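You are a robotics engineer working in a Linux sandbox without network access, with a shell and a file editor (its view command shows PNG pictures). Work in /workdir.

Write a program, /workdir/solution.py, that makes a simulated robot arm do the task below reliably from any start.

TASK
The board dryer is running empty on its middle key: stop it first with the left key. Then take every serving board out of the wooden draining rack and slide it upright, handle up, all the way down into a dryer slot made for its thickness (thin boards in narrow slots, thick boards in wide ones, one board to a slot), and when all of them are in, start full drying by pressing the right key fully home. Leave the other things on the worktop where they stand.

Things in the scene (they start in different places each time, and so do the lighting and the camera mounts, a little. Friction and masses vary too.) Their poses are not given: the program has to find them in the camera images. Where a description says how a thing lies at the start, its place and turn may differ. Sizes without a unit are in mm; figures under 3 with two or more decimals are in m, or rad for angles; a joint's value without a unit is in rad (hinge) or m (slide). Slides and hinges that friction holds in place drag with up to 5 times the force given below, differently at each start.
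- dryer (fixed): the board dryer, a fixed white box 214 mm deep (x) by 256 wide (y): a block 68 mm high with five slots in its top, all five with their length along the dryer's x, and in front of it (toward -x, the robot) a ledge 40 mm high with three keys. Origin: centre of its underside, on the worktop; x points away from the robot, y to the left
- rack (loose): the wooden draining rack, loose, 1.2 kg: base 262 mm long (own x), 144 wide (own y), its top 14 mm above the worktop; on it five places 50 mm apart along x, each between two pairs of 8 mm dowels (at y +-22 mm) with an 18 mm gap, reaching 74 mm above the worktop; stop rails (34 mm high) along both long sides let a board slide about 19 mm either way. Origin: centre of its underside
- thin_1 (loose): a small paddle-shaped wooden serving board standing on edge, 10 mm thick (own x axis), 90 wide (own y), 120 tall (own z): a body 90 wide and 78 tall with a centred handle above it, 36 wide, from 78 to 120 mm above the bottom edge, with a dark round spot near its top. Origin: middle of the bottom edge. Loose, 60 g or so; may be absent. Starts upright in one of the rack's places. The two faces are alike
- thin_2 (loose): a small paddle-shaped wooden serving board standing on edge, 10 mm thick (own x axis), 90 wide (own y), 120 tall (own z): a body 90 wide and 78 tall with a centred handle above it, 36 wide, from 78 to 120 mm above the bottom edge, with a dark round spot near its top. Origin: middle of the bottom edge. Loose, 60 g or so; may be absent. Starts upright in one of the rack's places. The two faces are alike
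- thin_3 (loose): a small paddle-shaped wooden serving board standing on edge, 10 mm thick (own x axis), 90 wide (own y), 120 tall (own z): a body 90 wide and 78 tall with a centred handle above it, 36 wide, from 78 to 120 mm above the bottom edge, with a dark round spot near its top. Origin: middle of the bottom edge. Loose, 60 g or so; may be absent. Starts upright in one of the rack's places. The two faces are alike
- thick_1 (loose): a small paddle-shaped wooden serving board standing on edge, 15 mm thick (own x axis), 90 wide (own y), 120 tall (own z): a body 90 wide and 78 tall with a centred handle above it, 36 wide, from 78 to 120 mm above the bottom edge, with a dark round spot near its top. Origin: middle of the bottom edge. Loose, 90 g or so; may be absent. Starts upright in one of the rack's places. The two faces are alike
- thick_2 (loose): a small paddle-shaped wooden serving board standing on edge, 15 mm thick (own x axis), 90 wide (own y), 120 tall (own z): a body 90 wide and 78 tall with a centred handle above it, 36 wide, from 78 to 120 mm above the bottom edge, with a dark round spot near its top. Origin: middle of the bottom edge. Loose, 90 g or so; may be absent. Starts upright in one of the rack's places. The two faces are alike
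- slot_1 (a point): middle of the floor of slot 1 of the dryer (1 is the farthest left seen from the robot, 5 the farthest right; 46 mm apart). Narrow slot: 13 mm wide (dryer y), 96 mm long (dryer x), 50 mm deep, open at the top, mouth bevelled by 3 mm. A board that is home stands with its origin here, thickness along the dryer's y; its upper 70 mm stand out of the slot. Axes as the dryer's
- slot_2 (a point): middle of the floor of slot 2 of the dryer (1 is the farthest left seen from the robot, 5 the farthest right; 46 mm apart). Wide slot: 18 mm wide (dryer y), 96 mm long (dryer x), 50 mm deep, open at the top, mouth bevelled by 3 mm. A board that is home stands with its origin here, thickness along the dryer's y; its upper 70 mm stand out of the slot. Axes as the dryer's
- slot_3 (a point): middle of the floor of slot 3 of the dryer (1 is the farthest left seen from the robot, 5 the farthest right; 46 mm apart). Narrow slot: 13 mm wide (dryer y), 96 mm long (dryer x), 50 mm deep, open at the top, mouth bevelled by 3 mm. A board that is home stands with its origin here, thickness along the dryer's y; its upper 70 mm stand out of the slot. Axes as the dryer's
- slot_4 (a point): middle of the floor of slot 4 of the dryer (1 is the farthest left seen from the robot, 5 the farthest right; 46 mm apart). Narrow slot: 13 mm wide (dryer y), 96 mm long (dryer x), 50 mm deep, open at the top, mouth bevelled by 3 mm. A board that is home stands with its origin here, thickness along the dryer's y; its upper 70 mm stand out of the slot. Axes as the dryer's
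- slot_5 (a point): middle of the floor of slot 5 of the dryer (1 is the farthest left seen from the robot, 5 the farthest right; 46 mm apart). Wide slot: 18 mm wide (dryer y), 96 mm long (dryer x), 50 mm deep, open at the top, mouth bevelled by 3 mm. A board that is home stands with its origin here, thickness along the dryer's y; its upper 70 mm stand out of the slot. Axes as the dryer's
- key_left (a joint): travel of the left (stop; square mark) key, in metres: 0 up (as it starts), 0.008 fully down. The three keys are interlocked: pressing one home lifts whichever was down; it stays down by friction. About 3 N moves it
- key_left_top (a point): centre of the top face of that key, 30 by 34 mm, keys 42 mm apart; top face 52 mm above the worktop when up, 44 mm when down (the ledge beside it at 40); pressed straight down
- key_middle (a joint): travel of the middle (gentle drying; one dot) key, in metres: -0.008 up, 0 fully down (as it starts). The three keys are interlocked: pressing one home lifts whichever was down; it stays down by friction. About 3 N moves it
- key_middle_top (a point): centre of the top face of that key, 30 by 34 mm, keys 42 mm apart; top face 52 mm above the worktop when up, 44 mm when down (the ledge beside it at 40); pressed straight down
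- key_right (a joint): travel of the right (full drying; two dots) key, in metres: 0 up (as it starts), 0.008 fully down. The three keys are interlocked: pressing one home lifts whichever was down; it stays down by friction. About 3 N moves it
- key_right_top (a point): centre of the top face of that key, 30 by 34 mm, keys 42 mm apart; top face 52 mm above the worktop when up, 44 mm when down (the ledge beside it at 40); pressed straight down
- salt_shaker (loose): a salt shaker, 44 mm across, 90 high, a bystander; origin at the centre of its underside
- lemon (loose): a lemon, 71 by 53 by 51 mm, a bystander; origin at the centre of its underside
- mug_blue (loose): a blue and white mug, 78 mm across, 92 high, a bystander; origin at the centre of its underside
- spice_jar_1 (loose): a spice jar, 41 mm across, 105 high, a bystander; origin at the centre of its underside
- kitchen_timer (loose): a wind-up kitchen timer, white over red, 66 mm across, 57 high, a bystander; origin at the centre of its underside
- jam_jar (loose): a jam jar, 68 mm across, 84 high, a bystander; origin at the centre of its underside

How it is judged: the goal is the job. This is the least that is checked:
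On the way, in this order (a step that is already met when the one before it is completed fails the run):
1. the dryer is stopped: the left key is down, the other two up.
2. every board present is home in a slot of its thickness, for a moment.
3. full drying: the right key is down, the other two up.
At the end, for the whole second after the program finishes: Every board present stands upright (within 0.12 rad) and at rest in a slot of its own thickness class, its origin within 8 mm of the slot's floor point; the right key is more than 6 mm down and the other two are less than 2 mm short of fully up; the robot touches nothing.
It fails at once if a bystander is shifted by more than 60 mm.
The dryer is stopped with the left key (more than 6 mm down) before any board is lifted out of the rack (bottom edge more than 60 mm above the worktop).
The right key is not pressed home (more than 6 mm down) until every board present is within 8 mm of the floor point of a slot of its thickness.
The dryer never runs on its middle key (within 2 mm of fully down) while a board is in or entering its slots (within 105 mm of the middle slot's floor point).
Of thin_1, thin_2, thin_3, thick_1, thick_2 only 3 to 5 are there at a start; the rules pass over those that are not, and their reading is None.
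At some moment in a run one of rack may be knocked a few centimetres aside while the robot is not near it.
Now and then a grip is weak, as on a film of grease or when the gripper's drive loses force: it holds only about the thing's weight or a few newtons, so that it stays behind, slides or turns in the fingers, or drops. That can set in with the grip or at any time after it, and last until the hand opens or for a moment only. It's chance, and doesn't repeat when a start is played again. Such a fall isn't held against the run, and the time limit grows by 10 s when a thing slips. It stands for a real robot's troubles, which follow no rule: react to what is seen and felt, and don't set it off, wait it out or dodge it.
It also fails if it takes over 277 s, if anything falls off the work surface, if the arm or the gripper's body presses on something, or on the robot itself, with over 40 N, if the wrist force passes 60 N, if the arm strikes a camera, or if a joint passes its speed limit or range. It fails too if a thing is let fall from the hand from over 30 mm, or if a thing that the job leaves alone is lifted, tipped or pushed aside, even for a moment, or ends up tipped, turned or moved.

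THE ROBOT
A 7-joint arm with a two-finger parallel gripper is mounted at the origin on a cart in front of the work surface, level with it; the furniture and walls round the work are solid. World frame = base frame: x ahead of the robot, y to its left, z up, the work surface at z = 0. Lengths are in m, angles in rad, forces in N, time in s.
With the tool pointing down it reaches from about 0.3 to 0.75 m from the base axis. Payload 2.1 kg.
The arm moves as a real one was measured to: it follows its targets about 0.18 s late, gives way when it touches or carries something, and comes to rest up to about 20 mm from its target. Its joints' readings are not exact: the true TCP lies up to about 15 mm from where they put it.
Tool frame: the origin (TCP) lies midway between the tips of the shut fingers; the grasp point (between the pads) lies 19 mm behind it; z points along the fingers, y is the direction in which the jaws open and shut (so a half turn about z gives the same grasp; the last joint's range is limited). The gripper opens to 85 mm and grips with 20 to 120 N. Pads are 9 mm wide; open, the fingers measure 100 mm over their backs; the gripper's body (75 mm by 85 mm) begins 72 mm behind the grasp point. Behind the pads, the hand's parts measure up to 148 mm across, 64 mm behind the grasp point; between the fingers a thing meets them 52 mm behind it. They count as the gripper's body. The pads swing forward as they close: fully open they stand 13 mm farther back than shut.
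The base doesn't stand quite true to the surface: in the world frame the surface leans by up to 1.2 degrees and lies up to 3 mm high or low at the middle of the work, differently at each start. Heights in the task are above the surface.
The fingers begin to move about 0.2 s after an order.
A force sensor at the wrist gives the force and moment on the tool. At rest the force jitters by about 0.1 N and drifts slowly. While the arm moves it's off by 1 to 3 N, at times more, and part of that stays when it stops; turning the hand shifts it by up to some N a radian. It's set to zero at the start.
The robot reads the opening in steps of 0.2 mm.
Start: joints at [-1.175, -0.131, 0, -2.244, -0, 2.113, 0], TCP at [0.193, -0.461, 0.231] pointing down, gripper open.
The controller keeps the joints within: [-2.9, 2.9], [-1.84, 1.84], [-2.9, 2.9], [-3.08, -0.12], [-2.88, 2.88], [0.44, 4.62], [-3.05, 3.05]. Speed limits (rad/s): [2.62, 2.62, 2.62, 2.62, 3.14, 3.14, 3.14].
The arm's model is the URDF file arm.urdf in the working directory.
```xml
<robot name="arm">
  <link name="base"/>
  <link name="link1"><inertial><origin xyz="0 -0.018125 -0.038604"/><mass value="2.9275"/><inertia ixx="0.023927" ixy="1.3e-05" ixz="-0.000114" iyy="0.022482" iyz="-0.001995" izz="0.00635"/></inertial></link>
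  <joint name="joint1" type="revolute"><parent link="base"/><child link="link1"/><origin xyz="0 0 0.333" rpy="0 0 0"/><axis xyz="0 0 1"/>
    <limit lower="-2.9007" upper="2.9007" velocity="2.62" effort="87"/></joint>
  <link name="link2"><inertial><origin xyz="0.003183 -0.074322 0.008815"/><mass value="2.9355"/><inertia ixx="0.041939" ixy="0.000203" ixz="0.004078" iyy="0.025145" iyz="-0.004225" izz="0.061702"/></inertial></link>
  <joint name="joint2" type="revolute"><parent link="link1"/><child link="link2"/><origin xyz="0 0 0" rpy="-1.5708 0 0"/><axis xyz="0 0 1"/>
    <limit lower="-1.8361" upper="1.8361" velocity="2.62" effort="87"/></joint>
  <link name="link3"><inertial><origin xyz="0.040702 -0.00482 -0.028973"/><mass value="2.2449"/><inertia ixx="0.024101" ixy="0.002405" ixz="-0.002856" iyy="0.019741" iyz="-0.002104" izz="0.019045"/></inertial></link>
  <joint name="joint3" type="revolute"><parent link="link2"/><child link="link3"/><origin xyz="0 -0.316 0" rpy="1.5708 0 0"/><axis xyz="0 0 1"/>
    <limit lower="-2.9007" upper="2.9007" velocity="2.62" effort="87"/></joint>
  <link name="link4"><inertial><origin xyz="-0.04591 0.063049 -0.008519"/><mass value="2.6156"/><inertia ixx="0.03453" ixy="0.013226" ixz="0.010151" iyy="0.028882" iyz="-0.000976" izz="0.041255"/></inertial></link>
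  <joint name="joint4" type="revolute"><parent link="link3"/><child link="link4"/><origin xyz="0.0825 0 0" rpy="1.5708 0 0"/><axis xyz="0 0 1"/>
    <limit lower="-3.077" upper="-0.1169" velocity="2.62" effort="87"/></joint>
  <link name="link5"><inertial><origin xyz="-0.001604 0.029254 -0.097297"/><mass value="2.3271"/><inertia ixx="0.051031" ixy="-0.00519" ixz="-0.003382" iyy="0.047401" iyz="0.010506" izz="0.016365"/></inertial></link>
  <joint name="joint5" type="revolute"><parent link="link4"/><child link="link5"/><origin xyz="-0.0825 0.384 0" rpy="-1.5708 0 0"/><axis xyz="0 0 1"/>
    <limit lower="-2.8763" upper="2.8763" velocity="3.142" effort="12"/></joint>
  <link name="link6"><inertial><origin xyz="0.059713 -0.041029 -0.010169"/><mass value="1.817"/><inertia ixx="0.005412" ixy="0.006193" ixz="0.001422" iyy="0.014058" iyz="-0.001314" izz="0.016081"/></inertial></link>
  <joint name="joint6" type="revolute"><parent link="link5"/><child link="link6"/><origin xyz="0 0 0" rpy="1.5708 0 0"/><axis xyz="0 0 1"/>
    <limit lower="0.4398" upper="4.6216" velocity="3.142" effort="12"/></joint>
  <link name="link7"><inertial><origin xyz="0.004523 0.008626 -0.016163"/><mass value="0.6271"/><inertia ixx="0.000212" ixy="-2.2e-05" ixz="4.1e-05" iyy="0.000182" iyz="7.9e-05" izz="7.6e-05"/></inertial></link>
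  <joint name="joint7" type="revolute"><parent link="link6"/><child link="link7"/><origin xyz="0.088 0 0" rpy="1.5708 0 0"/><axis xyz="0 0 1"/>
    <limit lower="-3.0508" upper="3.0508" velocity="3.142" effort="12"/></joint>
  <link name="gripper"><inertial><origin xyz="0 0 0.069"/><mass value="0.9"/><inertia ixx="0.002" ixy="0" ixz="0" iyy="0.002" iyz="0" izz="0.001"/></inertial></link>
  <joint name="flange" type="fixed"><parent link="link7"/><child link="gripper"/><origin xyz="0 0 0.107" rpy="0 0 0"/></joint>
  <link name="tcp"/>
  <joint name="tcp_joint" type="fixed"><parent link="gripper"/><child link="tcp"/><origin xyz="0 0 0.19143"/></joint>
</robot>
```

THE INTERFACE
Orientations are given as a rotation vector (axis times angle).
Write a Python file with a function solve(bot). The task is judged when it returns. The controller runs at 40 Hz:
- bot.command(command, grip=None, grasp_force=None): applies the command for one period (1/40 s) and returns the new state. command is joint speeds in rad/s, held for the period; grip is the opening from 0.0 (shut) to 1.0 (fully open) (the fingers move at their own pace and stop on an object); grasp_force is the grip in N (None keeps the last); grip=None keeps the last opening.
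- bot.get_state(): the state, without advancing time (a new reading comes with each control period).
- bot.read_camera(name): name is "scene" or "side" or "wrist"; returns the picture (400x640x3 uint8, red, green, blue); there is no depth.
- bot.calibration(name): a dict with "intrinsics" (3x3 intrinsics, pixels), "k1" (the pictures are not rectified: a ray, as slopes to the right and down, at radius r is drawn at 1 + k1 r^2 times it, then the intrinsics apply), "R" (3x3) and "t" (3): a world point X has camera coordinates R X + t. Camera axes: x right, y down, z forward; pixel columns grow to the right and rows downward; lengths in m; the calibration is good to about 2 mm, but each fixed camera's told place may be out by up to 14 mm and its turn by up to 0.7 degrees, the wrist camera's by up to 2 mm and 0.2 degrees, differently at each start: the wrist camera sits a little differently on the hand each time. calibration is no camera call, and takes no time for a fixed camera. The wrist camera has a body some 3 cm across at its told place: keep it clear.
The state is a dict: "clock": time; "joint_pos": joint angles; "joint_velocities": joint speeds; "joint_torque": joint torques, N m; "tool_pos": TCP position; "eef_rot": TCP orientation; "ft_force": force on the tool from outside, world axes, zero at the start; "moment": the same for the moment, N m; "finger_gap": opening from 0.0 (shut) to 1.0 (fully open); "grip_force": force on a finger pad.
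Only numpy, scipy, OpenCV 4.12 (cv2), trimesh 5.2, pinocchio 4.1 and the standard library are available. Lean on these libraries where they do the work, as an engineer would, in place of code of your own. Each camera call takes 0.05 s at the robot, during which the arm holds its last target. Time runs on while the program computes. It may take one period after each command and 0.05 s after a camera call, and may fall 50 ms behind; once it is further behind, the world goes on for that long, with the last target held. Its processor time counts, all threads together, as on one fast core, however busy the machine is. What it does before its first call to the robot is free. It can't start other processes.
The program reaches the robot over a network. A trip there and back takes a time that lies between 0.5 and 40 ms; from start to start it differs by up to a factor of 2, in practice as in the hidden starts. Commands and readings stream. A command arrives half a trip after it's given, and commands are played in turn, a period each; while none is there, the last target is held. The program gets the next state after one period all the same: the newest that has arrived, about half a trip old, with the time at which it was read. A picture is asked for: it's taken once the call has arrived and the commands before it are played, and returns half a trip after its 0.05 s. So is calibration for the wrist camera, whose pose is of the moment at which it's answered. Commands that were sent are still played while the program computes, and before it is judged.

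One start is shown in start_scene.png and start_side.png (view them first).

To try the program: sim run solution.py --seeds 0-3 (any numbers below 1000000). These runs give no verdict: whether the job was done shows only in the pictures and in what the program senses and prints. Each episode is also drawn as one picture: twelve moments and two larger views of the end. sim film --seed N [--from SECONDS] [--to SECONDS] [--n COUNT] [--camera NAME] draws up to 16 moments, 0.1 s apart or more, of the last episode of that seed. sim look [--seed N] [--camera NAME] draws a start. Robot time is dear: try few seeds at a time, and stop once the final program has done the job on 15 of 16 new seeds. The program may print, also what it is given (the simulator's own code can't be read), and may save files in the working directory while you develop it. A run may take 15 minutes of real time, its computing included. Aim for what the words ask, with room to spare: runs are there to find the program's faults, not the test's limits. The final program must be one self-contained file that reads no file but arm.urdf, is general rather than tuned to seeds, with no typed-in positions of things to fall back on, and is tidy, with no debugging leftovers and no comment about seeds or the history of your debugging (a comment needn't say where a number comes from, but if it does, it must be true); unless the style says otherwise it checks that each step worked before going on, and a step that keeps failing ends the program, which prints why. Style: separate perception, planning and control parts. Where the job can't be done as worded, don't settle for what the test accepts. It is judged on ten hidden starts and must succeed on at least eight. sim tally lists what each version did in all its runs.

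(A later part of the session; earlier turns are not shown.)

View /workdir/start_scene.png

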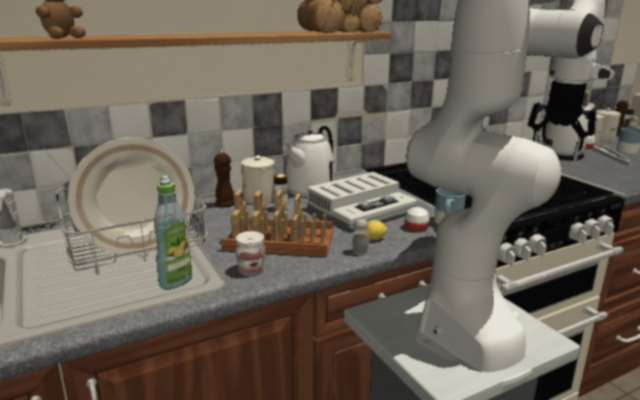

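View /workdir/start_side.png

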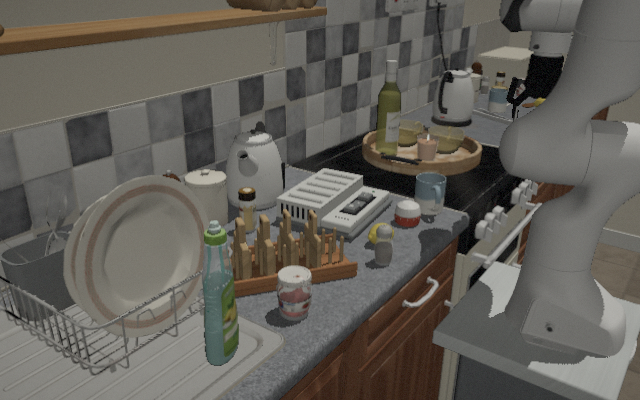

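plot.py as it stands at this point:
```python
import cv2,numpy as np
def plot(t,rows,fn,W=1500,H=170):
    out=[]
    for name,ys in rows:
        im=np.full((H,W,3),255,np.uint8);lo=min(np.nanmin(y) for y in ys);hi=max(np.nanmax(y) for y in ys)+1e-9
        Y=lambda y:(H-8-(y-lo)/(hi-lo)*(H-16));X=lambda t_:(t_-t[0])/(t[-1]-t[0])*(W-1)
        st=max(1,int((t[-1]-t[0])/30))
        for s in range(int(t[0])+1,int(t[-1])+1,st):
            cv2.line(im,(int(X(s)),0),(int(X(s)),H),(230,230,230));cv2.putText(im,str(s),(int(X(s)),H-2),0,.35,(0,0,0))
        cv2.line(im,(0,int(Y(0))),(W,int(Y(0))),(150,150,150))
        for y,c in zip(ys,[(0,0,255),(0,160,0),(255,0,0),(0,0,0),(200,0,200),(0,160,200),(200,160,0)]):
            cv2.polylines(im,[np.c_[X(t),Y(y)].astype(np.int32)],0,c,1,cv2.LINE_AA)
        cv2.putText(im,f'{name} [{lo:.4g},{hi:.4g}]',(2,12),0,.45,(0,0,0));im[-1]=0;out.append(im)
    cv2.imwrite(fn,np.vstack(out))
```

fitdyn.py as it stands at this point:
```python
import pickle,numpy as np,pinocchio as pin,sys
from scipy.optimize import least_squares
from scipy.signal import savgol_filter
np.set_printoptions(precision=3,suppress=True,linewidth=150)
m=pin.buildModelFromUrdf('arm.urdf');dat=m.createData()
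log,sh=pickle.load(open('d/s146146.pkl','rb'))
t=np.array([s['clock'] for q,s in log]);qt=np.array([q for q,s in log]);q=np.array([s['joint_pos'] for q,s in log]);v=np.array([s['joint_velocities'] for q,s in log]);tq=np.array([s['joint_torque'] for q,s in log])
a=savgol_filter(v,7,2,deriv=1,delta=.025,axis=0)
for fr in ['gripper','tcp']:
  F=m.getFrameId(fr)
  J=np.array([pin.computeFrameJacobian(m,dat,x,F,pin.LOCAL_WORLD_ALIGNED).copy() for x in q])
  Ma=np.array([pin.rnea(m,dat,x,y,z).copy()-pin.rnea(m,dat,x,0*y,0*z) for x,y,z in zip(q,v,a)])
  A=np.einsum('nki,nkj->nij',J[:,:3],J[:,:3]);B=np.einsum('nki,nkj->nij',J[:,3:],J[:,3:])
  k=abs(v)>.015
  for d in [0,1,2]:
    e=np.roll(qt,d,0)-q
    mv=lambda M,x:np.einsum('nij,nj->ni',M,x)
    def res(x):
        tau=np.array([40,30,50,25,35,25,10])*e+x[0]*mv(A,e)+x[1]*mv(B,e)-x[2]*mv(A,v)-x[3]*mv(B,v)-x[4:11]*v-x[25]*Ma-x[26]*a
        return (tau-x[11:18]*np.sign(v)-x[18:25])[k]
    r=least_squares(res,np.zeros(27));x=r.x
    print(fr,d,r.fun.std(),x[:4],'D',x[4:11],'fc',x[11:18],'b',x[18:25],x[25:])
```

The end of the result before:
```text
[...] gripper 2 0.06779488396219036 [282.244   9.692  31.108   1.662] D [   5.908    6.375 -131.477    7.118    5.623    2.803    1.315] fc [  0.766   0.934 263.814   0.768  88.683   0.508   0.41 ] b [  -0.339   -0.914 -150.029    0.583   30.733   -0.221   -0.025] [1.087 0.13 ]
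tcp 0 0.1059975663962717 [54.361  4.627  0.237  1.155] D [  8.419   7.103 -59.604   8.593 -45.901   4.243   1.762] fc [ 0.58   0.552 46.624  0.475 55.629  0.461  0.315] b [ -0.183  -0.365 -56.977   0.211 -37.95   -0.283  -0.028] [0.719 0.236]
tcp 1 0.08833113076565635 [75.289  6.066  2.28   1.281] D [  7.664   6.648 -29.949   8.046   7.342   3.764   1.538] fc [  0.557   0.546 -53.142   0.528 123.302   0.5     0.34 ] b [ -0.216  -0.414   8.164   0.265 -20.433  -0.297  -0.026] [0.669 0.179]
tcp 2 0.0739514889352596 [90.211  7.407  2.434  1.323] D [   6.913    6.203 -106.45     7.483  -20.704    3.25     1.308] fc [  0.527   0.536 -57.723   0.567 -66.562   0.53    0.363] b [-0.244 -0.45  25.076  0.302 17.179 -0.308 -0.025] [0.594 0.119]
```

```bash
cd /workdir; sed -i "s/for d in \[0,1,2\]/for d in [2.5,3,3.5,4]/; s/e=np.roll(qt,d,0)-q/e=(np.roll(qt,int(d),0)*(1-d%1)+np.roll(qt,int(d)+1,0)*(d%1))-q/; s/for fr in .*/for fr in ['gripper']:/" fitdyn.py; python fitdyn.py
cat >> fitdyn.py <<'E'
g=np.array([pin.computeGeneralizedGravity(m,dat,x).copy() for x in q])
e=np.roll(qt,3,0)-q
tau=np.array([40,30,50,25,35,25,10])*e+400*mv(A,e)+15*mv(B,e)-37*mv(A,v)-2*mv(B,v)-np.array([4,6,5,5,3,2,1])*v
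from plot import plot
plot(t,[(f'j{j+1}',[(tau-Ma)[:,j],np.tanh(v[:,j]/.01)*.5,(tq-g)[:,j]]) for j in range(7)],'m.png')
E
python fitdyn.py >/dev/null
```

View /workdir/m.png

```text
gripper 2.5 0.0582784876949806 [306.947  11.131  30.895   1.738] D [   5.503    6.252 -151.418    6.812  -92.739    2.507    1.198] fc [   0.762    0.953  123.64     0.807 -101.656    0.526    0.437] b [-0.37  -0.974 58.349  0.626 46.91  -0.22  -0.024] [1.042 0.099]
gripper 3 0.05166785756939469 [321.611  12.357  28.841   1.749] D [   5.158    6.167  416.57     6.503 -363.852    2.206    1.083] fc [   0.742    0.956  188.075    0.83  -125.489    0.54     0.46 ] b [  -0.396   -1.012 -142.929    0.65    52.329   -0.22    -0.024] [0.962 0.063]
gripper 3.5 0.04966952719906671 [323.013  12.922  25.064   1.649] D [   4.804    6.052 -130.774    6.187  144.265    1.908    0.97 ] fc [   0.713    0.94  -452.2      0.833  -86.147    0.543    0.472] b [ -0.409  -1.017  45.917   0.649 351.626  -0.221  -0.024] [0.87 0.03]
gripper 4 0.051859377852700256 [313.249  12.95   20.198   1.475] D [   4.482    5.926  143.181    5.878 -361.599    1.617    0.862] fc [   0.673    0.908  119.435    0.818 -339.406    0.54     0.473] b [ -0.413  -0.995  -5.971   0.628 365.357  -0.223  -0.025] [ 0.759 -0.004]
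```

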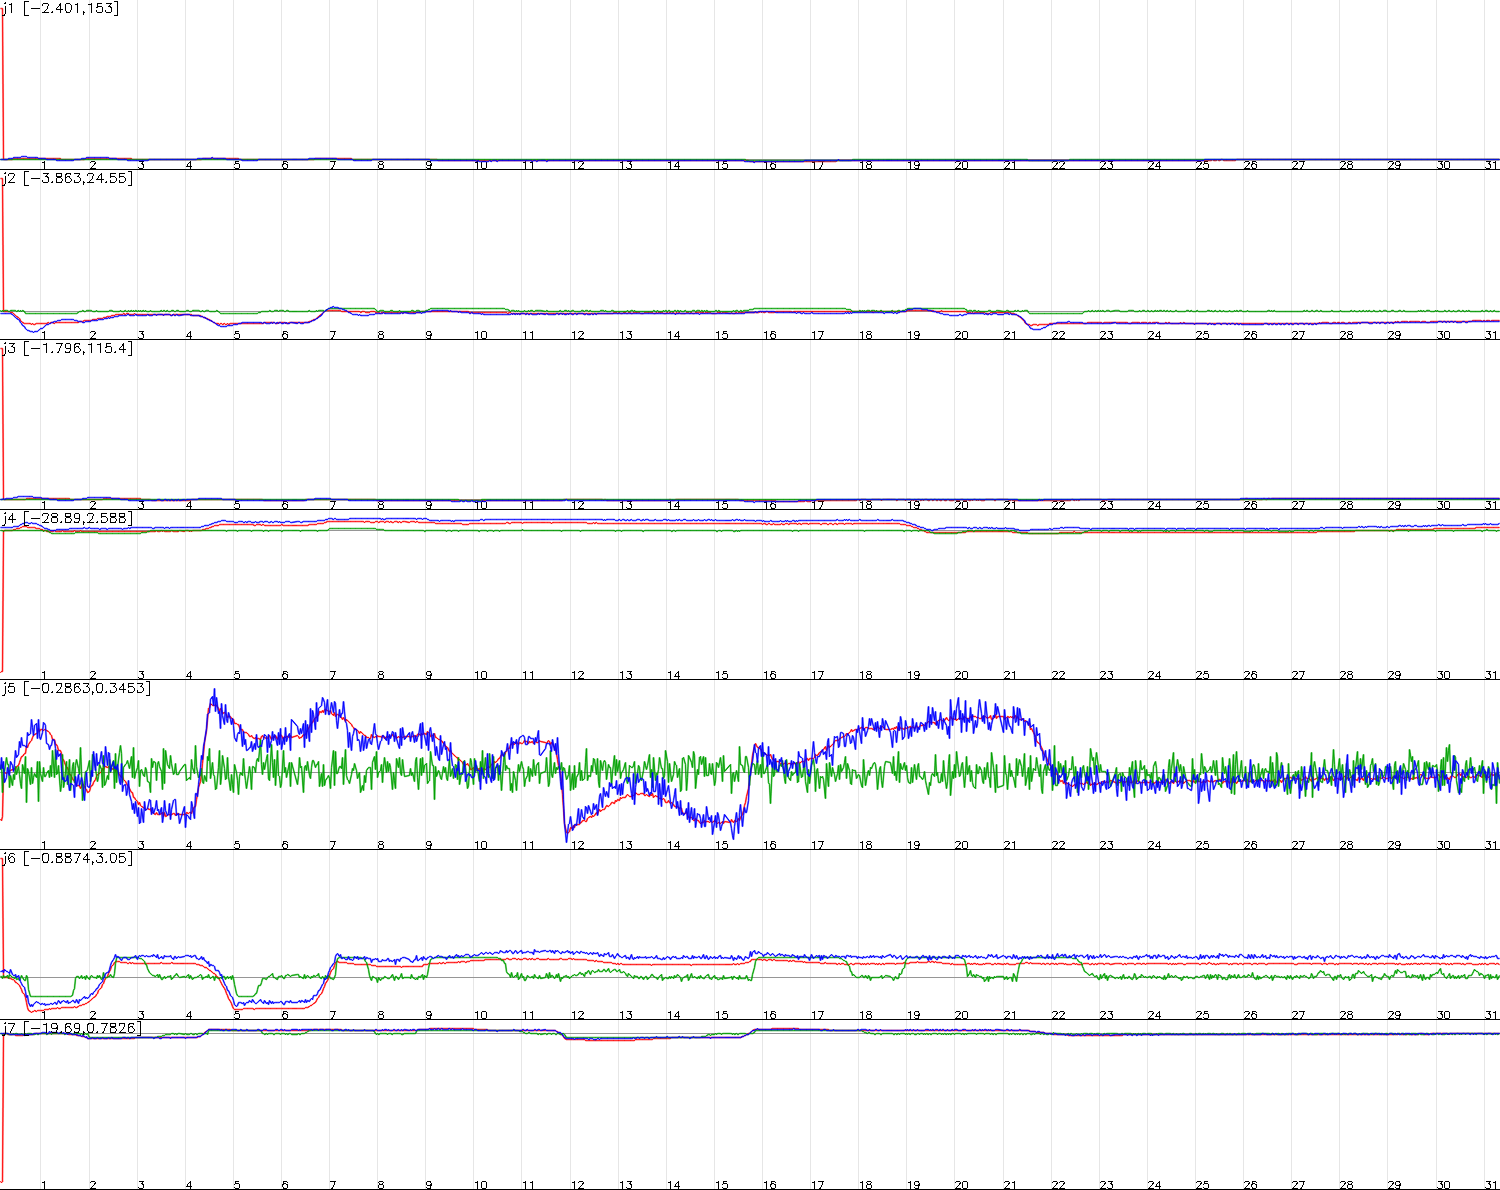

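```bash
cd /workdir; cat > rect.py <<'E'
import pickle,numpy as np,cv2
def proj(c,X):
    Y=X@np.array(c['R']).T+c['t'];p=Y[...,:2]/Y[...,2:];p=p*(1+c['k1']*(p**2).sum(-1,keepdims=True));K=c['intrinsics'];return p*K[0,0]+K[:2,2]
log,sh=pickle.load(open('d/s146146.pkl','rb'))
o=[]
for i,z in [(2,.068),(3,.068),(7,.04),(8,.04)]:
    n,im,c,s=sh[i]
    x,y=np.meshgrid(np.arange(.40,.64,.0005),np.arange(-.26,.06,.0005),indexing='ij')
    uv=proj(c,np.stack([x,y,0*x+z],-1)).astype(np.float32)
    o.append(cv2.remap(im,uv[...,0],uv[...,1],cv2.INTER_CUBIC)[:,:,::-1])
cv2.imwrite('m.png',np.vstack([np.hstack(o[:2]),np.hstack(o[2:])]))
cv2.imwrite('m2.png',np.hstack([cv2.resize(sh[6][1][60:300,40:420,::-1],None,fx=3,fy=3,interpolation=cv2.INTER_CUBIC)]))
E
python rect.py
```

View /workdir/m.png

View /workdir/m2.png

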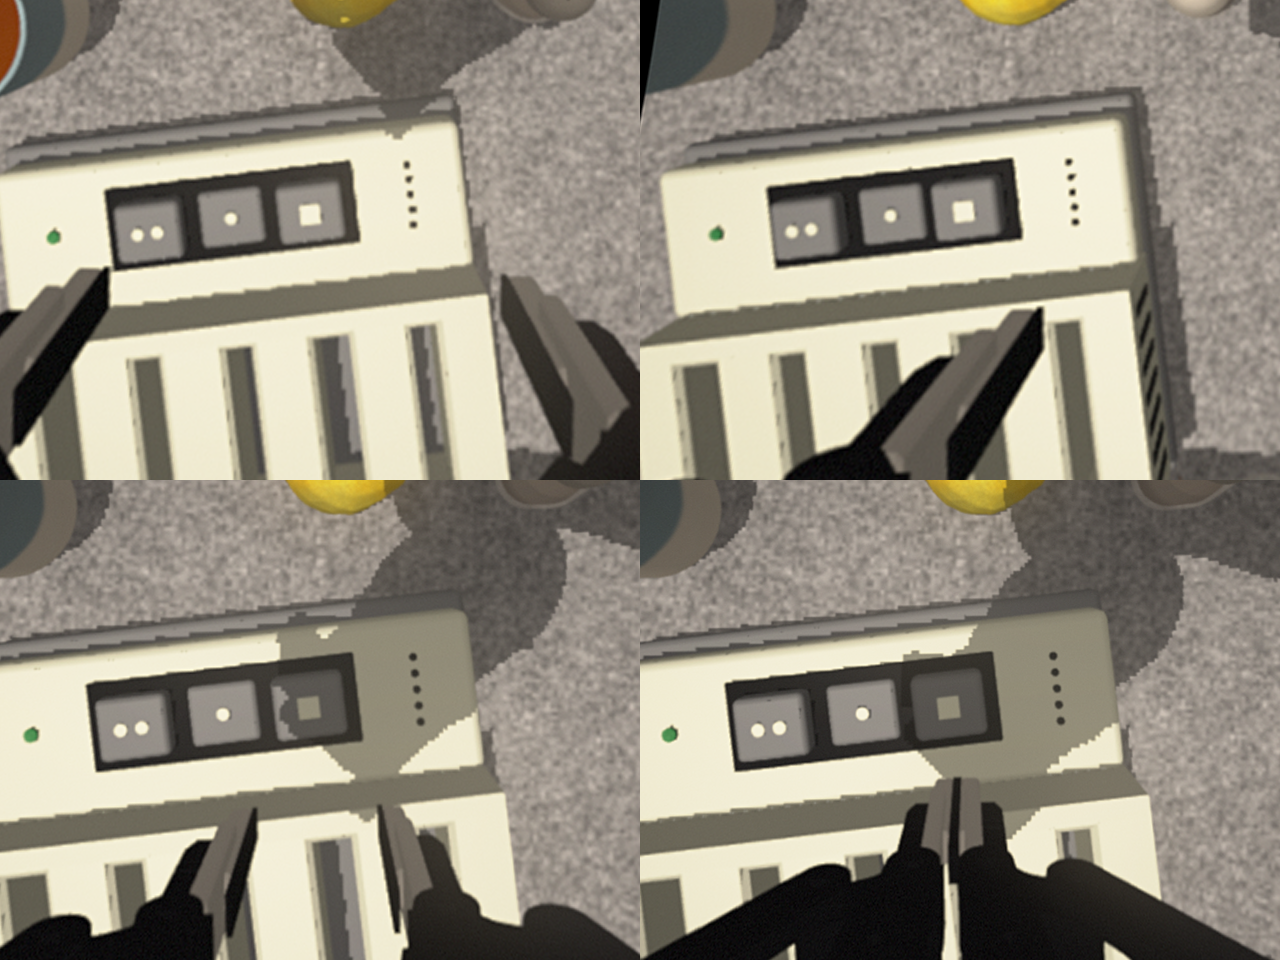

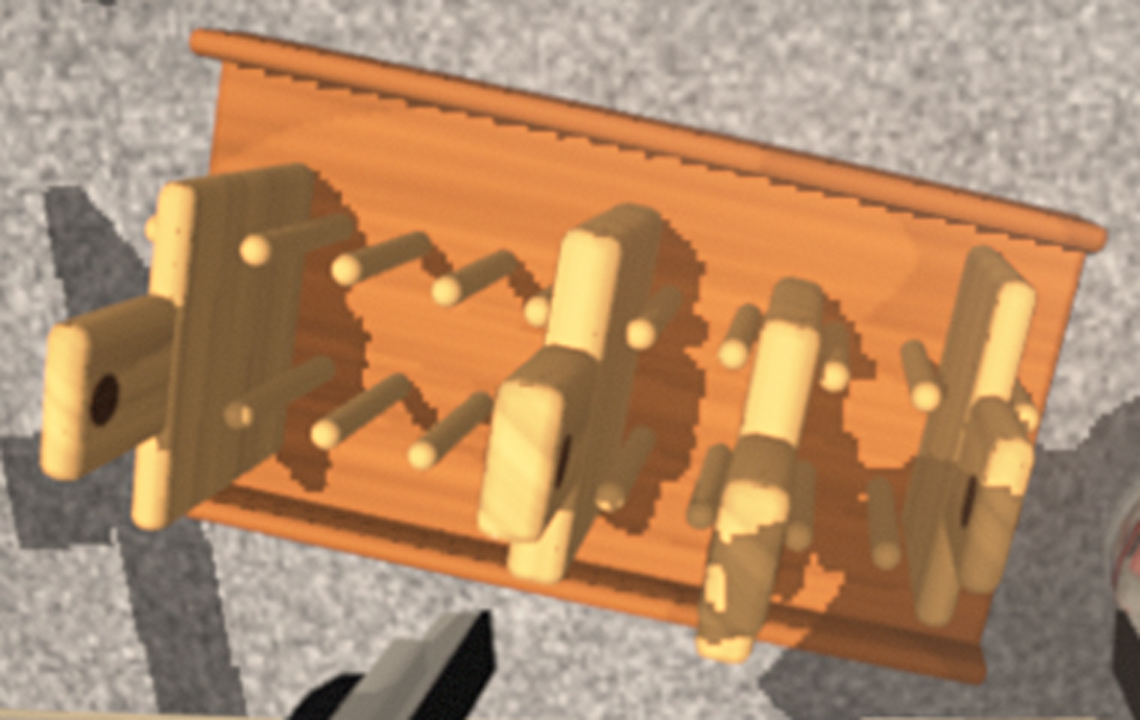

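```bash
cd /workdir; mkdir -p src; cat > src/a_head.py <<'E'
"""Stop the board dryer, move the serving boards from the rack into its slots, start full drying.

The file has four parts: geometry, perception (wrist pictures to poses), control (the arm and
the hand) and planning (what to do, in which order, and how each step is checked).
Lengths are in metres, angles in radians, and poses are 4x4 matrices.
"""
from collections import deque
from dataclasses import dataclass

import cv2
import numpy as np
import pinocchio as pin
from scipy.optimize import least_squares
from scipy.spatial.transform import Rotation

cv2.setNumThreads(1)


class StepFailed(Exception):
    """A step did not work; the message says why."""


# ======================================================================================
# Geometry
# ======================================================================================

def pose(xyz=(0, 0, 0), rotvec=(0, 0, 0)):
    T = np.eye(4)
    T[:3, :3] = pin.exp3(np.asarray(rotvec, float))
    T[:3, 3] = xyz
    return T


def shift(x=0.0, y=0.0, z=0.0):
    return pose((x, y, z))


def turn(yaw):
    return pose(rotvec=(0, 0, yaw))


def apply(T, points):
    return np.asarray(points, float) @ T[:3, :3].T + T[:3, 3]


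def yaw_of(T):
    return np.arctan2(T[1, 0], T[0, 0])


inv = np.linalg.inv
DOWN = pose(rotvec=(np.pi, 0, 0))       # the tool pointing down, its x axis along the parent's

E
cat > src/c_control.py <<'E'

# ======================================================================================
# Control
# ======================================================================================

DT = 1 / 40
FULL_OPENING = 0.085


class Kinematics:
    """The arm's model. Joint 3 is held at zero, which leaves one posture for each tool pose."""

    FREE = [0, 1, 3, 4, 5, 6]
    MARGIN = 0.06

    def __init__(self):
        self.model = pin.buildModelFromUrdf("arm.urdf")
        self.data = self.model.createData()
        self.tcp = self.model.getFrameId("tcp")
        self.flange = self.model.getFrameId("gripper")

    def forward(self, q):
        pin.framesForwardKinematics(self.model, self.data, q)
        return self.data.oMf[self.tcp].homogeneous.copy()

    def jacobian(self, q, frame):
        return pin.computeFrameJacobian(self.model, self.data, q, frame, pin.LOCAL_WORLD_ALIGNED)

    def inertia_torque(self, q, acceleration):
        rest = np.zeros(7)
        loaded = pin.rnea(self.model, self.data, q, rest, acceleration).copy()
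        return loaded - pin.rnea(self.model, self.data, q, rest, rest)

    def inverse(self, T, seed):
        q = seed.copy()
        q[2] = 0.0
        for _ in range(60):
            now = self.forward(q)
            error = np.r_[T[:3, 3] - now[:3, 3], pin.log3(T[:3, :3] @ now[:3, :3].T)]
            if np.linalg.norm(error) < 1e-6:
                break
            J = self.jacobian(q, self.tcp)[:, self.FREE]
            q[self.FREE] += np.clip(np.linalg.solve(J.T @ J + 1e-6 * np.eye(6), J.T @ error), -0.3, 0.3)
        inside = (np.all(q > self.model.lowerPositionLimit + self.MARGIN)
                  and np.all(q < self.model.upperPositionLimit - self.MARGIN))
        if np.linalg.norm(error) > 1e-4 or not inside:
            raise StepFailed(f"the tool cannot reach {T[:3, 3].round(3)}")
        return q


class Servo:
    """Makes the soft, sticky joints follow a reference.

    The arm acts as a spring and damper towards its target, with dry friction in each joint
    (the figures approximate its recorded moves). The target is led by as much as that takes,
    and an integral term takes up the rest.
    """

    JOINT_SPRING = np.array([40, 30, 50, 25, 35, 25, 10.0])
    JOINT_DAMPER = np.array([4, 6, 5, 5, 3, 2, 1.0])
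    HAND_SPRING = np.array([400, 400, 400, 15, 15, 15.0])
    HAND_DAMPER = np.array([37, 37, 37, 2, 2, 2.0])
    FRICTION = np.array([0.85, 1.1, 0.0, 0.95, 0.5, 0.55, 0.5])
    BIAS = np.array([-0.4, -1.0, 0.0, 0.65, 0.0, -0.22, 0.0])
    LAG = 4                 # periods from a command to the reading that shows it
    INTEGRAL_GAIN = 3.0
    INTEGRAL_LIMIT = np.array([3, 4, 2, 4, 1.2, 1.2, 0.8])
    DEAD_ZONE = np.array([3, 3, 3, 4, 10, 10, 20]) * 1e-4

    def __init__(self, kinematics, q):
        self.kin = kinematics
        self.target = q.copy()
        self.history = deque([q.copy()] * (self.LAG + 1), maxlen=self.LAG + 1)
        self.integral = np.zeros(7)
        self.push = np.zeros(7)

    def speeds(self, reference, measured, integrate=True):
        """The joint speeds to command for this period."""
        h = self.history
        velocity = (reference - h[-1]) / DT
        acceleration = np.clip((velocity - (h[-1] - h[-2]) / DT) / DT, -4, 4)
        h.append(reference.copy())
        error = h[0] - measured
        J = self.kin.jacobian(reference, self.kin.flange)
        spring = np.diag(self.JOINT_SPRING) + J.T @ (self.HAND_SPRING[:, None] * J)
        damper = np.diag(self.JOINT_DAMPER) + J.T @ (self.HAND_DAMPER[:, None] * J)
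        outside = error - np.clip(error, -self.DEAD_ZONE, self.DEAD_ZONE)
        wanted = np.clip((velocity + 4.0 * outside) / 0.003, -1, 1)
        self.push += 0.5 * (0.85 * wanted - self.push)
        if integrate:
            self.integral += self.INTEGRAL_GAIN * DT * spring @ error
            self.integral = np.clip(self.integral, -self.INTEGRAL_LIMIT, self.INTEGRAL_LIMIT)
        torque = (damper @ velocity + self.kin.inertia_torque(reference, acceleration)
                  + self.FRICTION * self.push + self.BIAS + self.integral)
        speeds = np.clip((reference + np.linalg.solve(spring, torque) - self.target) / DT, -2.2, 2.2)
        self.target += speeds * DT
        return speeds

E
cat > surr.py <<'E'
import sys
exec(open('src/a_head.py').read()+open('src/c_control.py').read())
np.set_printoptions(precision=2,suppress=True,linewidth=160)
class Sim:
    def __init__(s,q,fs,ks,delay,rng):
        s.k=Kinematics();s.q=q.copy();s.v=np.zeros(7);s.t=q.copy();s.buf=deque([q.copy()]*delay);s.ks=ks
        s.f=np.array([.85,1.1,.8,.95,.5,.55,.5])*fs;s.b=Servo.BIAS+rng.normal(size=7)*.1
    def step(s,u):
        s.t=s.t+u*DT;s.buf.append(s.t.copy());t=s.buf.popleft()
        J=s.k.jacobian(s.q,s.k.flange);K=np.diag(Servo.JOINT_SPRING)+J.T@(Servo.HAND_SPRING[:,None]*J)*s.ks;D=np.diag(Servo.JOINT_DAMPER)+J.T@(Servo.HAND_DAMPER[:,None]*J)*s.ks
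        M=pin.crba(s.k.model,s.k.data,s.q);M=np.triu(M)+np.triu(M,1).T+.07*np.eye(7);h=DT/4
        A=M+h*D
        for i in range(4):
            r=M@s.v+h*(K@(t-s.q)-s.b);v=s.v.copy()
            for it in range(12):
                for j in range(7):
                    x=r[j]-A[j]@v+A[j,j]*v[j];v[j]=np.sign(x)*max(0,abs(x)-h*s.f[j])/A[j,j]
            s.v=v;s.q=s.q+h*v
        return s.q
def trial(fs,ks,delay,pl=False):
    k=Kinematics();T=shift(.5,.2,.22)@DOWN;q=k.inverse(T,np.array([0,0,0,-2.2,0,2.2,0.]));S=Sim(q,fs,ks,delay,np.random.default_rng(0));sv=Servo(k,q);m=q;E=[];out=[];Z=[]
    for P,dur in [(shift(.55,-.1,.18)@pose(rotvec=(.02,0,1))@DOWN,1.8),(shift(.552,-.101,.18)@pose(rotvec=(.01,0,1))@DOWN,.3),(shift(.552,-.101,.10)@pose(rotvec=(.01,0,1))@DOWN,2.5),(shift(.552,-.101,.2)@pose(rotvec=(.01,0,1))@DOWN,1.2)]:
        n=int(dur/DT);d=pin.log3(P[:3,:3]@T[:3,:3].T);e=[]
        for i in range(n+50):
            u=min(1,(i+1)/n);u=u**3*(10-15*u+6*u*u);X=pose(T[:3,3]+u*(P[:3,3]-T[:3,3]));X[:3,:3]=pin.exp3(d*u)@T[:3,:3]
            q=k.inverse(X,q);m=S.step(sv.speeds(q,m));a=k.forward(m);b=k.forward(sv.history[1]);e.append(np.r_[(a-b)[:3,3]*1e3,pin.log3(a[:3,:3]@b[:3,:3].T)*1e3])
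        e=np.array(e);E.append(e);T=P
        nr=np.linalg.norm(e[:,:3],axis=1)
        out.append([np.linalg.norm(e[:,:2],axis=1).max(),nr[n+16],nr[n+30:].max()])
    if pl:
        from plot import plot;E=np.vstack(E);plot(np.arange(len(E))*DT,[('p',list(E.T[:3])),('r',list(E.T[3:]))],'m.png',H=300)
    return np.array(out).ravel()
if __name__=='__main__':
  for gi in [1.5,3,4.5]:
    Servo.INTEGRAL_GAIN=gi;print(gi)
    for c in [(1,1,3),(.8,1,3),(1.25,1,3),(1,.8,4),(1,1,5)]: print(c,trial(*c,pl=(gi==3 and c==(1,1,3))))
E
python surr.py
```

```text
1.5
(1, 1, 3) [3.94 1.92 1.09 1.24 1.11 0.62 1.12 0.78 0.76 0.78 1.26 0.9 ]
(0.8, 1, 3) [3.83 2.01 1.2  0.82 0.18 0.18 0.4  0.61 0.61 0.69 1.16 1.02]
(1.25, 1, 3) [4.2  1.79 1.02 1.11 1.08 1.1  2.43 0.75 0.74 1.52 1.45 0.81]
(1, 0.8, 4) [5.13 1.96 1.63 1.19 0.93 0.51 0.9  0.41 0.41 0.67 1.99 1.06]
(1, 1, 5) [8.59 3.6  1.76 1.15 0.68 0.32 0.77 1.16 1.1  1.04 2.89 1.1 ]
3
(1, 1, 3) [3.41 0.47 0.42 1.73 0.83 0.64 0.66 0.47 0.45 0.83 1.4  0.92]
(0.8, 1, 3) [3.17 0.68 0.35 0.83 0.62 0.59 1.05 0.4  0.37 0.72 1.37 0.42]
(1.25, 1, 3) [4.01 1.46 0.83 1.17 1.42 1.26 0.89 0.49 0.48 1.56 0.84 0.42]
(1, 0.8, 4) [5.97 2.33 1.15 2.15 1.23 0.81 1.78 0.18 0.18 1.   1.8  2.09]
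(1, 1, 5) [7.47 2.65 1.64 2.43 0.81 0.16 1.3  0.67 0.48 1.62 1.28 2.14]
4.5
(1, 1, 3) [3.19 0.81 0.85 1.92 1.4  0.64 0.41 0.23 0.23 1.15 0.92 1.18]
(0.8, 1, 3) [2.83 1.21 0.5  1.52 0.53 0.46 0.94 0.29 0.29 1.4  1.2  0.62]
(1.25, 1, 3) [4.09 1.96 1.   2.33 0.56 0.41 1.17 0.49 0.4  2.66 1.34 0.91]
(1, 0.8, 4) [6.07 3.15 3.15 2.03 1.6  0.89 1.47 0.46 0.41 1.79 7.65 5.04]
(1, 1, 5) [6.87 3.94 3.92 1.99 1.81 0.61 0.74 0.97 0.69 1.84 8.48 5.94]
```

```bash
cd /workdir; python - <<'E'
s=open('src/c_control.py').read()
s=s.replace('''Joint 3 is held at zero, which leaves one posture for each tool pose."""''','''Joint 3 is left where it is, which gives one posture for each tool pose."""''')
s=s.replace("        q[2] = 0.0\n","")
s=s.replace("INTEGRAL_GAIN = 3.0","INTEGRAL_GAIN = 2.5").replace("[3, 4, 2, 4, 1.2, 1.2, 0.8]","[3, 4, 0, 4, 1.2, 1.2, 0.8]")
s+='''
class Arm:
    """Straight-line tool moves, the hand, the wrist sensor and the wrist camera."""

    def __init__(self, bot):
        self.kin = Kinematics()
        self.bot = bot
        self.state = bot.get_state()
        self.reference = np.array(self.state["joint_pos"])
        self.servo = Servo(self.kin, self.reference)
        self.goal = self.kin.forward(self.reference)
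        self.forces = deque([np.zeros(3)], maxlen=12)
        self.hand = {}

    @property
    def tool(self):
        """The tool's pose as the joints read."""
        return self.kin.forward(np.array(self.state["joint_pos"]))

    @property
    def gap(self):
        return self.state["finger_gap"] * FULL_OPENING

    @property
    def clock(self):
        return self.state["clock"]

    def force(self, periods=3):
        """The wrist force, averaged over the last periods."""
        return np.mean(list(self.forces)[-periods:], axis=0)

    def step(self, goal, integrate=True):
        """Heads for a tool pose for one period."""
        measured = np.array(self.state["joint_pos"])
        seed = self.reference.copy()
        seed[2] = measured[2]
        self.reference = self.kin.inverse(goal, seed)
        self.goal = goal
        self.state = self.bot.command(self.servo.speeds(self.reference, measured, integrate), **self.hand)
        self.forces.append(np.array(self.state["ft_force"]))

    def wait(self, seconds):
        for _ in range(round(seconds / DT)):
            self.step(self.goal)

    def move(self, goal, speed=0.3, stop=None):
        """Moves smoothly to a pose, at most at `speed`. Returns False if `stop()` cut it short."""
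        start = self.goal
        travel = goal[:3, 3] - start[:3, 3]
        swing = yaw_of(goal) - yaw_of(start)
        lean = [pin.log3((turn(-yaw_of(T)) @ T @ DOWN)[:3, :3]) for T in (start, goal)]
        distance = np.linalg.norm(travel)
        seconds = max(1.88 * distance / speed, 1.88 * abs(swing) / 1.6, 2.6 * np.sqrt(distance), 0.3)
        for u in np.linspace(0, 1, int(seconds / DT) + 1)[1:]:
            u = u ** 3 * (10 - 15 * u + 6 * u * u)
            self.step(shift(*(start[:3, 3] + u * travel)) @ turn(yaw_of(start) + u * swing)
                      @ pose(rotvec=lean[0] + u * (lean[1] - lean[0])) @ DOWN)
            if stop and stop():
                return False
        return True

    def settle(self, tolerance=0.0008, patience=2.0):
        """Waits until the tool rests at its goal, or for `patience` seconds."""
        recent = deque(maxlen=5)
        for _ in range(round(patience / DT)):
            self.step(self.goal)
            error = inv(self.goal) @ self.tool
            recent.append(apply(error, [[0.04, 0, 0.06], [-0.04, 0, 0]]) - [[0.04, 0, 0.06], [-0.04, 0, 0]])
            if len(recent) == recent.maxlen and np.ptp(recent, axis=0).max() < 0.0003 \\
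                    and np.abs(recent[-1]).max() < tolerance:
                return

    def set_hand(self, gap, force=20.0):
        """Orders an opening; the fingers move while the arm goes on."""
        self.hand = {"grip": gap / FULL_OPENING, "grasp_force": force}

    def wait_for_hand(self):
        self.wait(0.35)
        gaps = deque(maxlen=6)
        for _ in range(60):
            self.step(self.goal)
            gaps.append(self.gap)
            if len(gaps) == gaps.maxlen and np.ptp(gaps) < 0.0003:
                return

    def look(self):
        """A wrist picture; the arm should be at rest."""
        image = self.bot.read_camera("wrist")
        calibration = self.bot.calibration("wrist")
        self.step(self.goal)
        return Picture(image, calibration, self.tool, self.gap)

'''
open('src/c_control.py','w').write(s)
E
cat > src/b_perc.py <<'E'

class Picture:
    """A wrist picture with the camera's pose, and a mask of where the hand is not in the way."""

    def __init__(self, image, calibration, tool, gap):
        self.raw=(image, calibration, tool, gap)
        self.image = np.asarray(image)
        self.tool = tool
        self.K = np.asarray(calibration["intrinsics"])
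        self.k1 = calibration["k1"]
        self.to_camera = np.eye(4)
        self.to_camera[:3, :3], self.to_camera[:3, 3] = calibration["R"], calibration["t"]
        self.eye = inv(self.to_camera)[:3, 3]
        self.log = np.log(self.image.astype(np.float32) + 6)
        self.clear = self._clear_of_hand(gap)

    def project(self, points):
        p = apply(self.to_camera, points)
        slopes = p[..., :2] / p[..., 2:]
        r2 = np.minimum((slopes ** 2).sum(-1, keepdims=True), 1.5)
        return slopes * (1 + self.k1 * r2) * self.K[[0, 1], [0, 1]] + self.K[:2, 2]

    def _clear_of_hand(self, gap):
        dark = (cv2.blur(self.image, (3, 3)).max(2) < 26).astype(np.uint8)
        dark[:270] = 0
        _, labels = cv2.connectedComponents(dark)
        hand = (np.isin(labels, labels[-1]) & (dark > 0)).astype(np.uint8)
        tip = -0.013 * (gap / 0.085) ** 2
        for side in (-1, 1):
            finger = [(x, side * (gap / 2 + y), tip + z) for x in (-0.006, 0.006)
                      for y, z in ((0, 0), (0.006, 0), (0, -0.05), (0.014, -0.05))]
            outline = cv2.convexHull(self.project(apply(self.tool, finger)).astype(np.int32))
            cv2.fillConvexPoly(hand, outline, 1)
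        return 1 - cv2.dilate(hand, np.ones((7, 7), np.uint8)).astype(np.float32)

    def sample(self, layer, pixels):
        """Values of an image layer at a 2-D array of pixel positions; zero outside the picture."""
        return cv2.remap(layer, np.ascontiguousarray(pixels, np.float32), None, cv2.INTER_LINEAR)

    def wood(self):
        r, g, b = np.moveaxis(self.log, 2, 0)
        return ((r - b > 0.45) & (r - g > 0.1) & (r - g < 0.75*(r-b))).astype(np.float32)


def search_rectangle(pictures, evidence, size, rim, height, cell):
    """The level rectangle with the most evidence inside and the least in a rim around it."""
    n = int(0.9 / cell)
    centre = np.mean([p.tool[:3, 3] for p in pictures], axis=0)
    axis = (np.arange(n) - (n - 1) / 2) * cell
    x, y = np.meshgrid(axis, axis)
    grid = np.stack([x + centre[0], y + centre[1], np.full_like(x, height)], -1)
    total, seen = 0, 1e-6
    for picture in pictures:
        pixels = picture.project(grid)
        total = total + picture.sample(evidence(picture) * picture.clear, pixels)
        seen = seen + picture.sample(picture.clear, pixels)
    plan = (total / seen).astype(np.float32)
    inner = tuple(int(s / cell) | 1 for s in size)
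    outer = tuple(s + 2 * round(rim / cell) for s in inner)
    best = (-np.inf, None)
    for degrees in range(-90, 90, 3):
        warp = cv2.getRotationMatrix2D(((n - 1) / 2, (n - 1) / 2), degrees, 1)
        turned = cv2.warpAffine(plan, warp, (n, n))
        inside = cv2.boxFilter(turned, -1, inner, normalize=False)
        around = cv2.boxFilter(turned, -1, outer, normalize=False) - inside
        score = inside / np.prod(inner) - around / (np.prod(outer) - np.prod(inner))
        _, top, _, (i, j) = cv2.minMaxLoc(score)
        if top > best[0]:
            best = (top, shift(*centre[:2]) @ turn(np.radians(degrees)) @ shift(axis[i], axis[j]))
    return best
E
cat > col.py <<'E'
import pickle,time
def solve(bot):
    np.set_printoptions(precision=4,suppress=True)
    arm=Arm(bot);P=[];log=[]
    st=arm.step
    def step(g,i=True):
        st(g,i);log.append((arm.servo.target.copy(),arm.state,arm.servo.history[1].copy()))
    arm.step=step
    def see(T):
        arm.move(T,.45);t=arm.clock;arm.settle();P.append(arm.look());print(round(arm.clock-t,2),(arm.tool-T)[:3,3]*1000);return P[-1]
    a=see(shift(.52,-.12,.33)@DOWN);b=see(shift(.53,.16,.35)@DOWN)
    s,R=search_rectangle([a,b],Picture.wood,(.262,.144),.02,.025,.005);print(s,R[:2,3],yaw_of(R))
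    s,D=search_rectangle([a],lambda p:(p.image.max(2)<70).astype(np.float32),(.044,.134),.012,.04,.003);print(s,D[:2,3],yaw_of(D))
    R=R@turn(-np.sign(yaw_of(R))*np.pi/2)
    see(R@shift(.045,.05,.23)@DOWN);see(R@shift(.045,-.05,.23)@DOWN)
    see(R@shift(0,0,.19)@DOWN)
    if abs(yaw_of(D))<.6:
        see(D@shift(.16,0,.22)@DOWN);see(D@shift(.105,.046,.17)@DOWN)
    pickle.dump((log,[p.raw for p in P]),open('d/c%d.pkl'%(time.time()*1000%1e8),'wb'))
E
cat src/a_head.py src/b_perc.py src/c_control.py > lib.py
python - <<'E'
exec(open('lib.py').read())
import pickle
for f in ['s146146','s146150']:
    log,sh=pickle.load(open(f'd/{f}.pkl','rb'))
    P=[Picture(s[1],s[2],pose(s[3]['tool_pos'],s[3]['eef_rot']),s[3]['finger_gap']*.085) for s in sh[2:]]
    s,R=search_rectangle(P[1:3],Picture.wood,(.262,.144),.02,.025,.005);print(s,R[:2,3],yaw_of(R))
    s,D=search_rectangle(P[:1],lambda p:(p.image.max(2)<70).astype(np.float32),(.044,.134),.012,.04,.003);print(s,D[:2,3],yaw_of(D))
cv2.imwrite('m.png',np.vstack([np.hstack([p.image[:,:,::-1]*(p.clear[...,None]*.6)+100*(1-p.clear[...,None]),p.wood()[...,None]*np.ones(3)*255]) for p in (P[2],P[5],P[6])]).astype(np.uint8))
E
```

View /workdir/m.png

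```text
0.7537907254245184 [0.53138363 0.20303879] -0.2617993877991494
0.4966024766976017 [ 0.4843798  -0.40712826] 1.361356816555577
0.7261817607274328 [0.59816756 0.15092669] -1.2042771838760873
0.5827382807845902 [ 0.48438448 -0.40712957] 1.361356816555577
```

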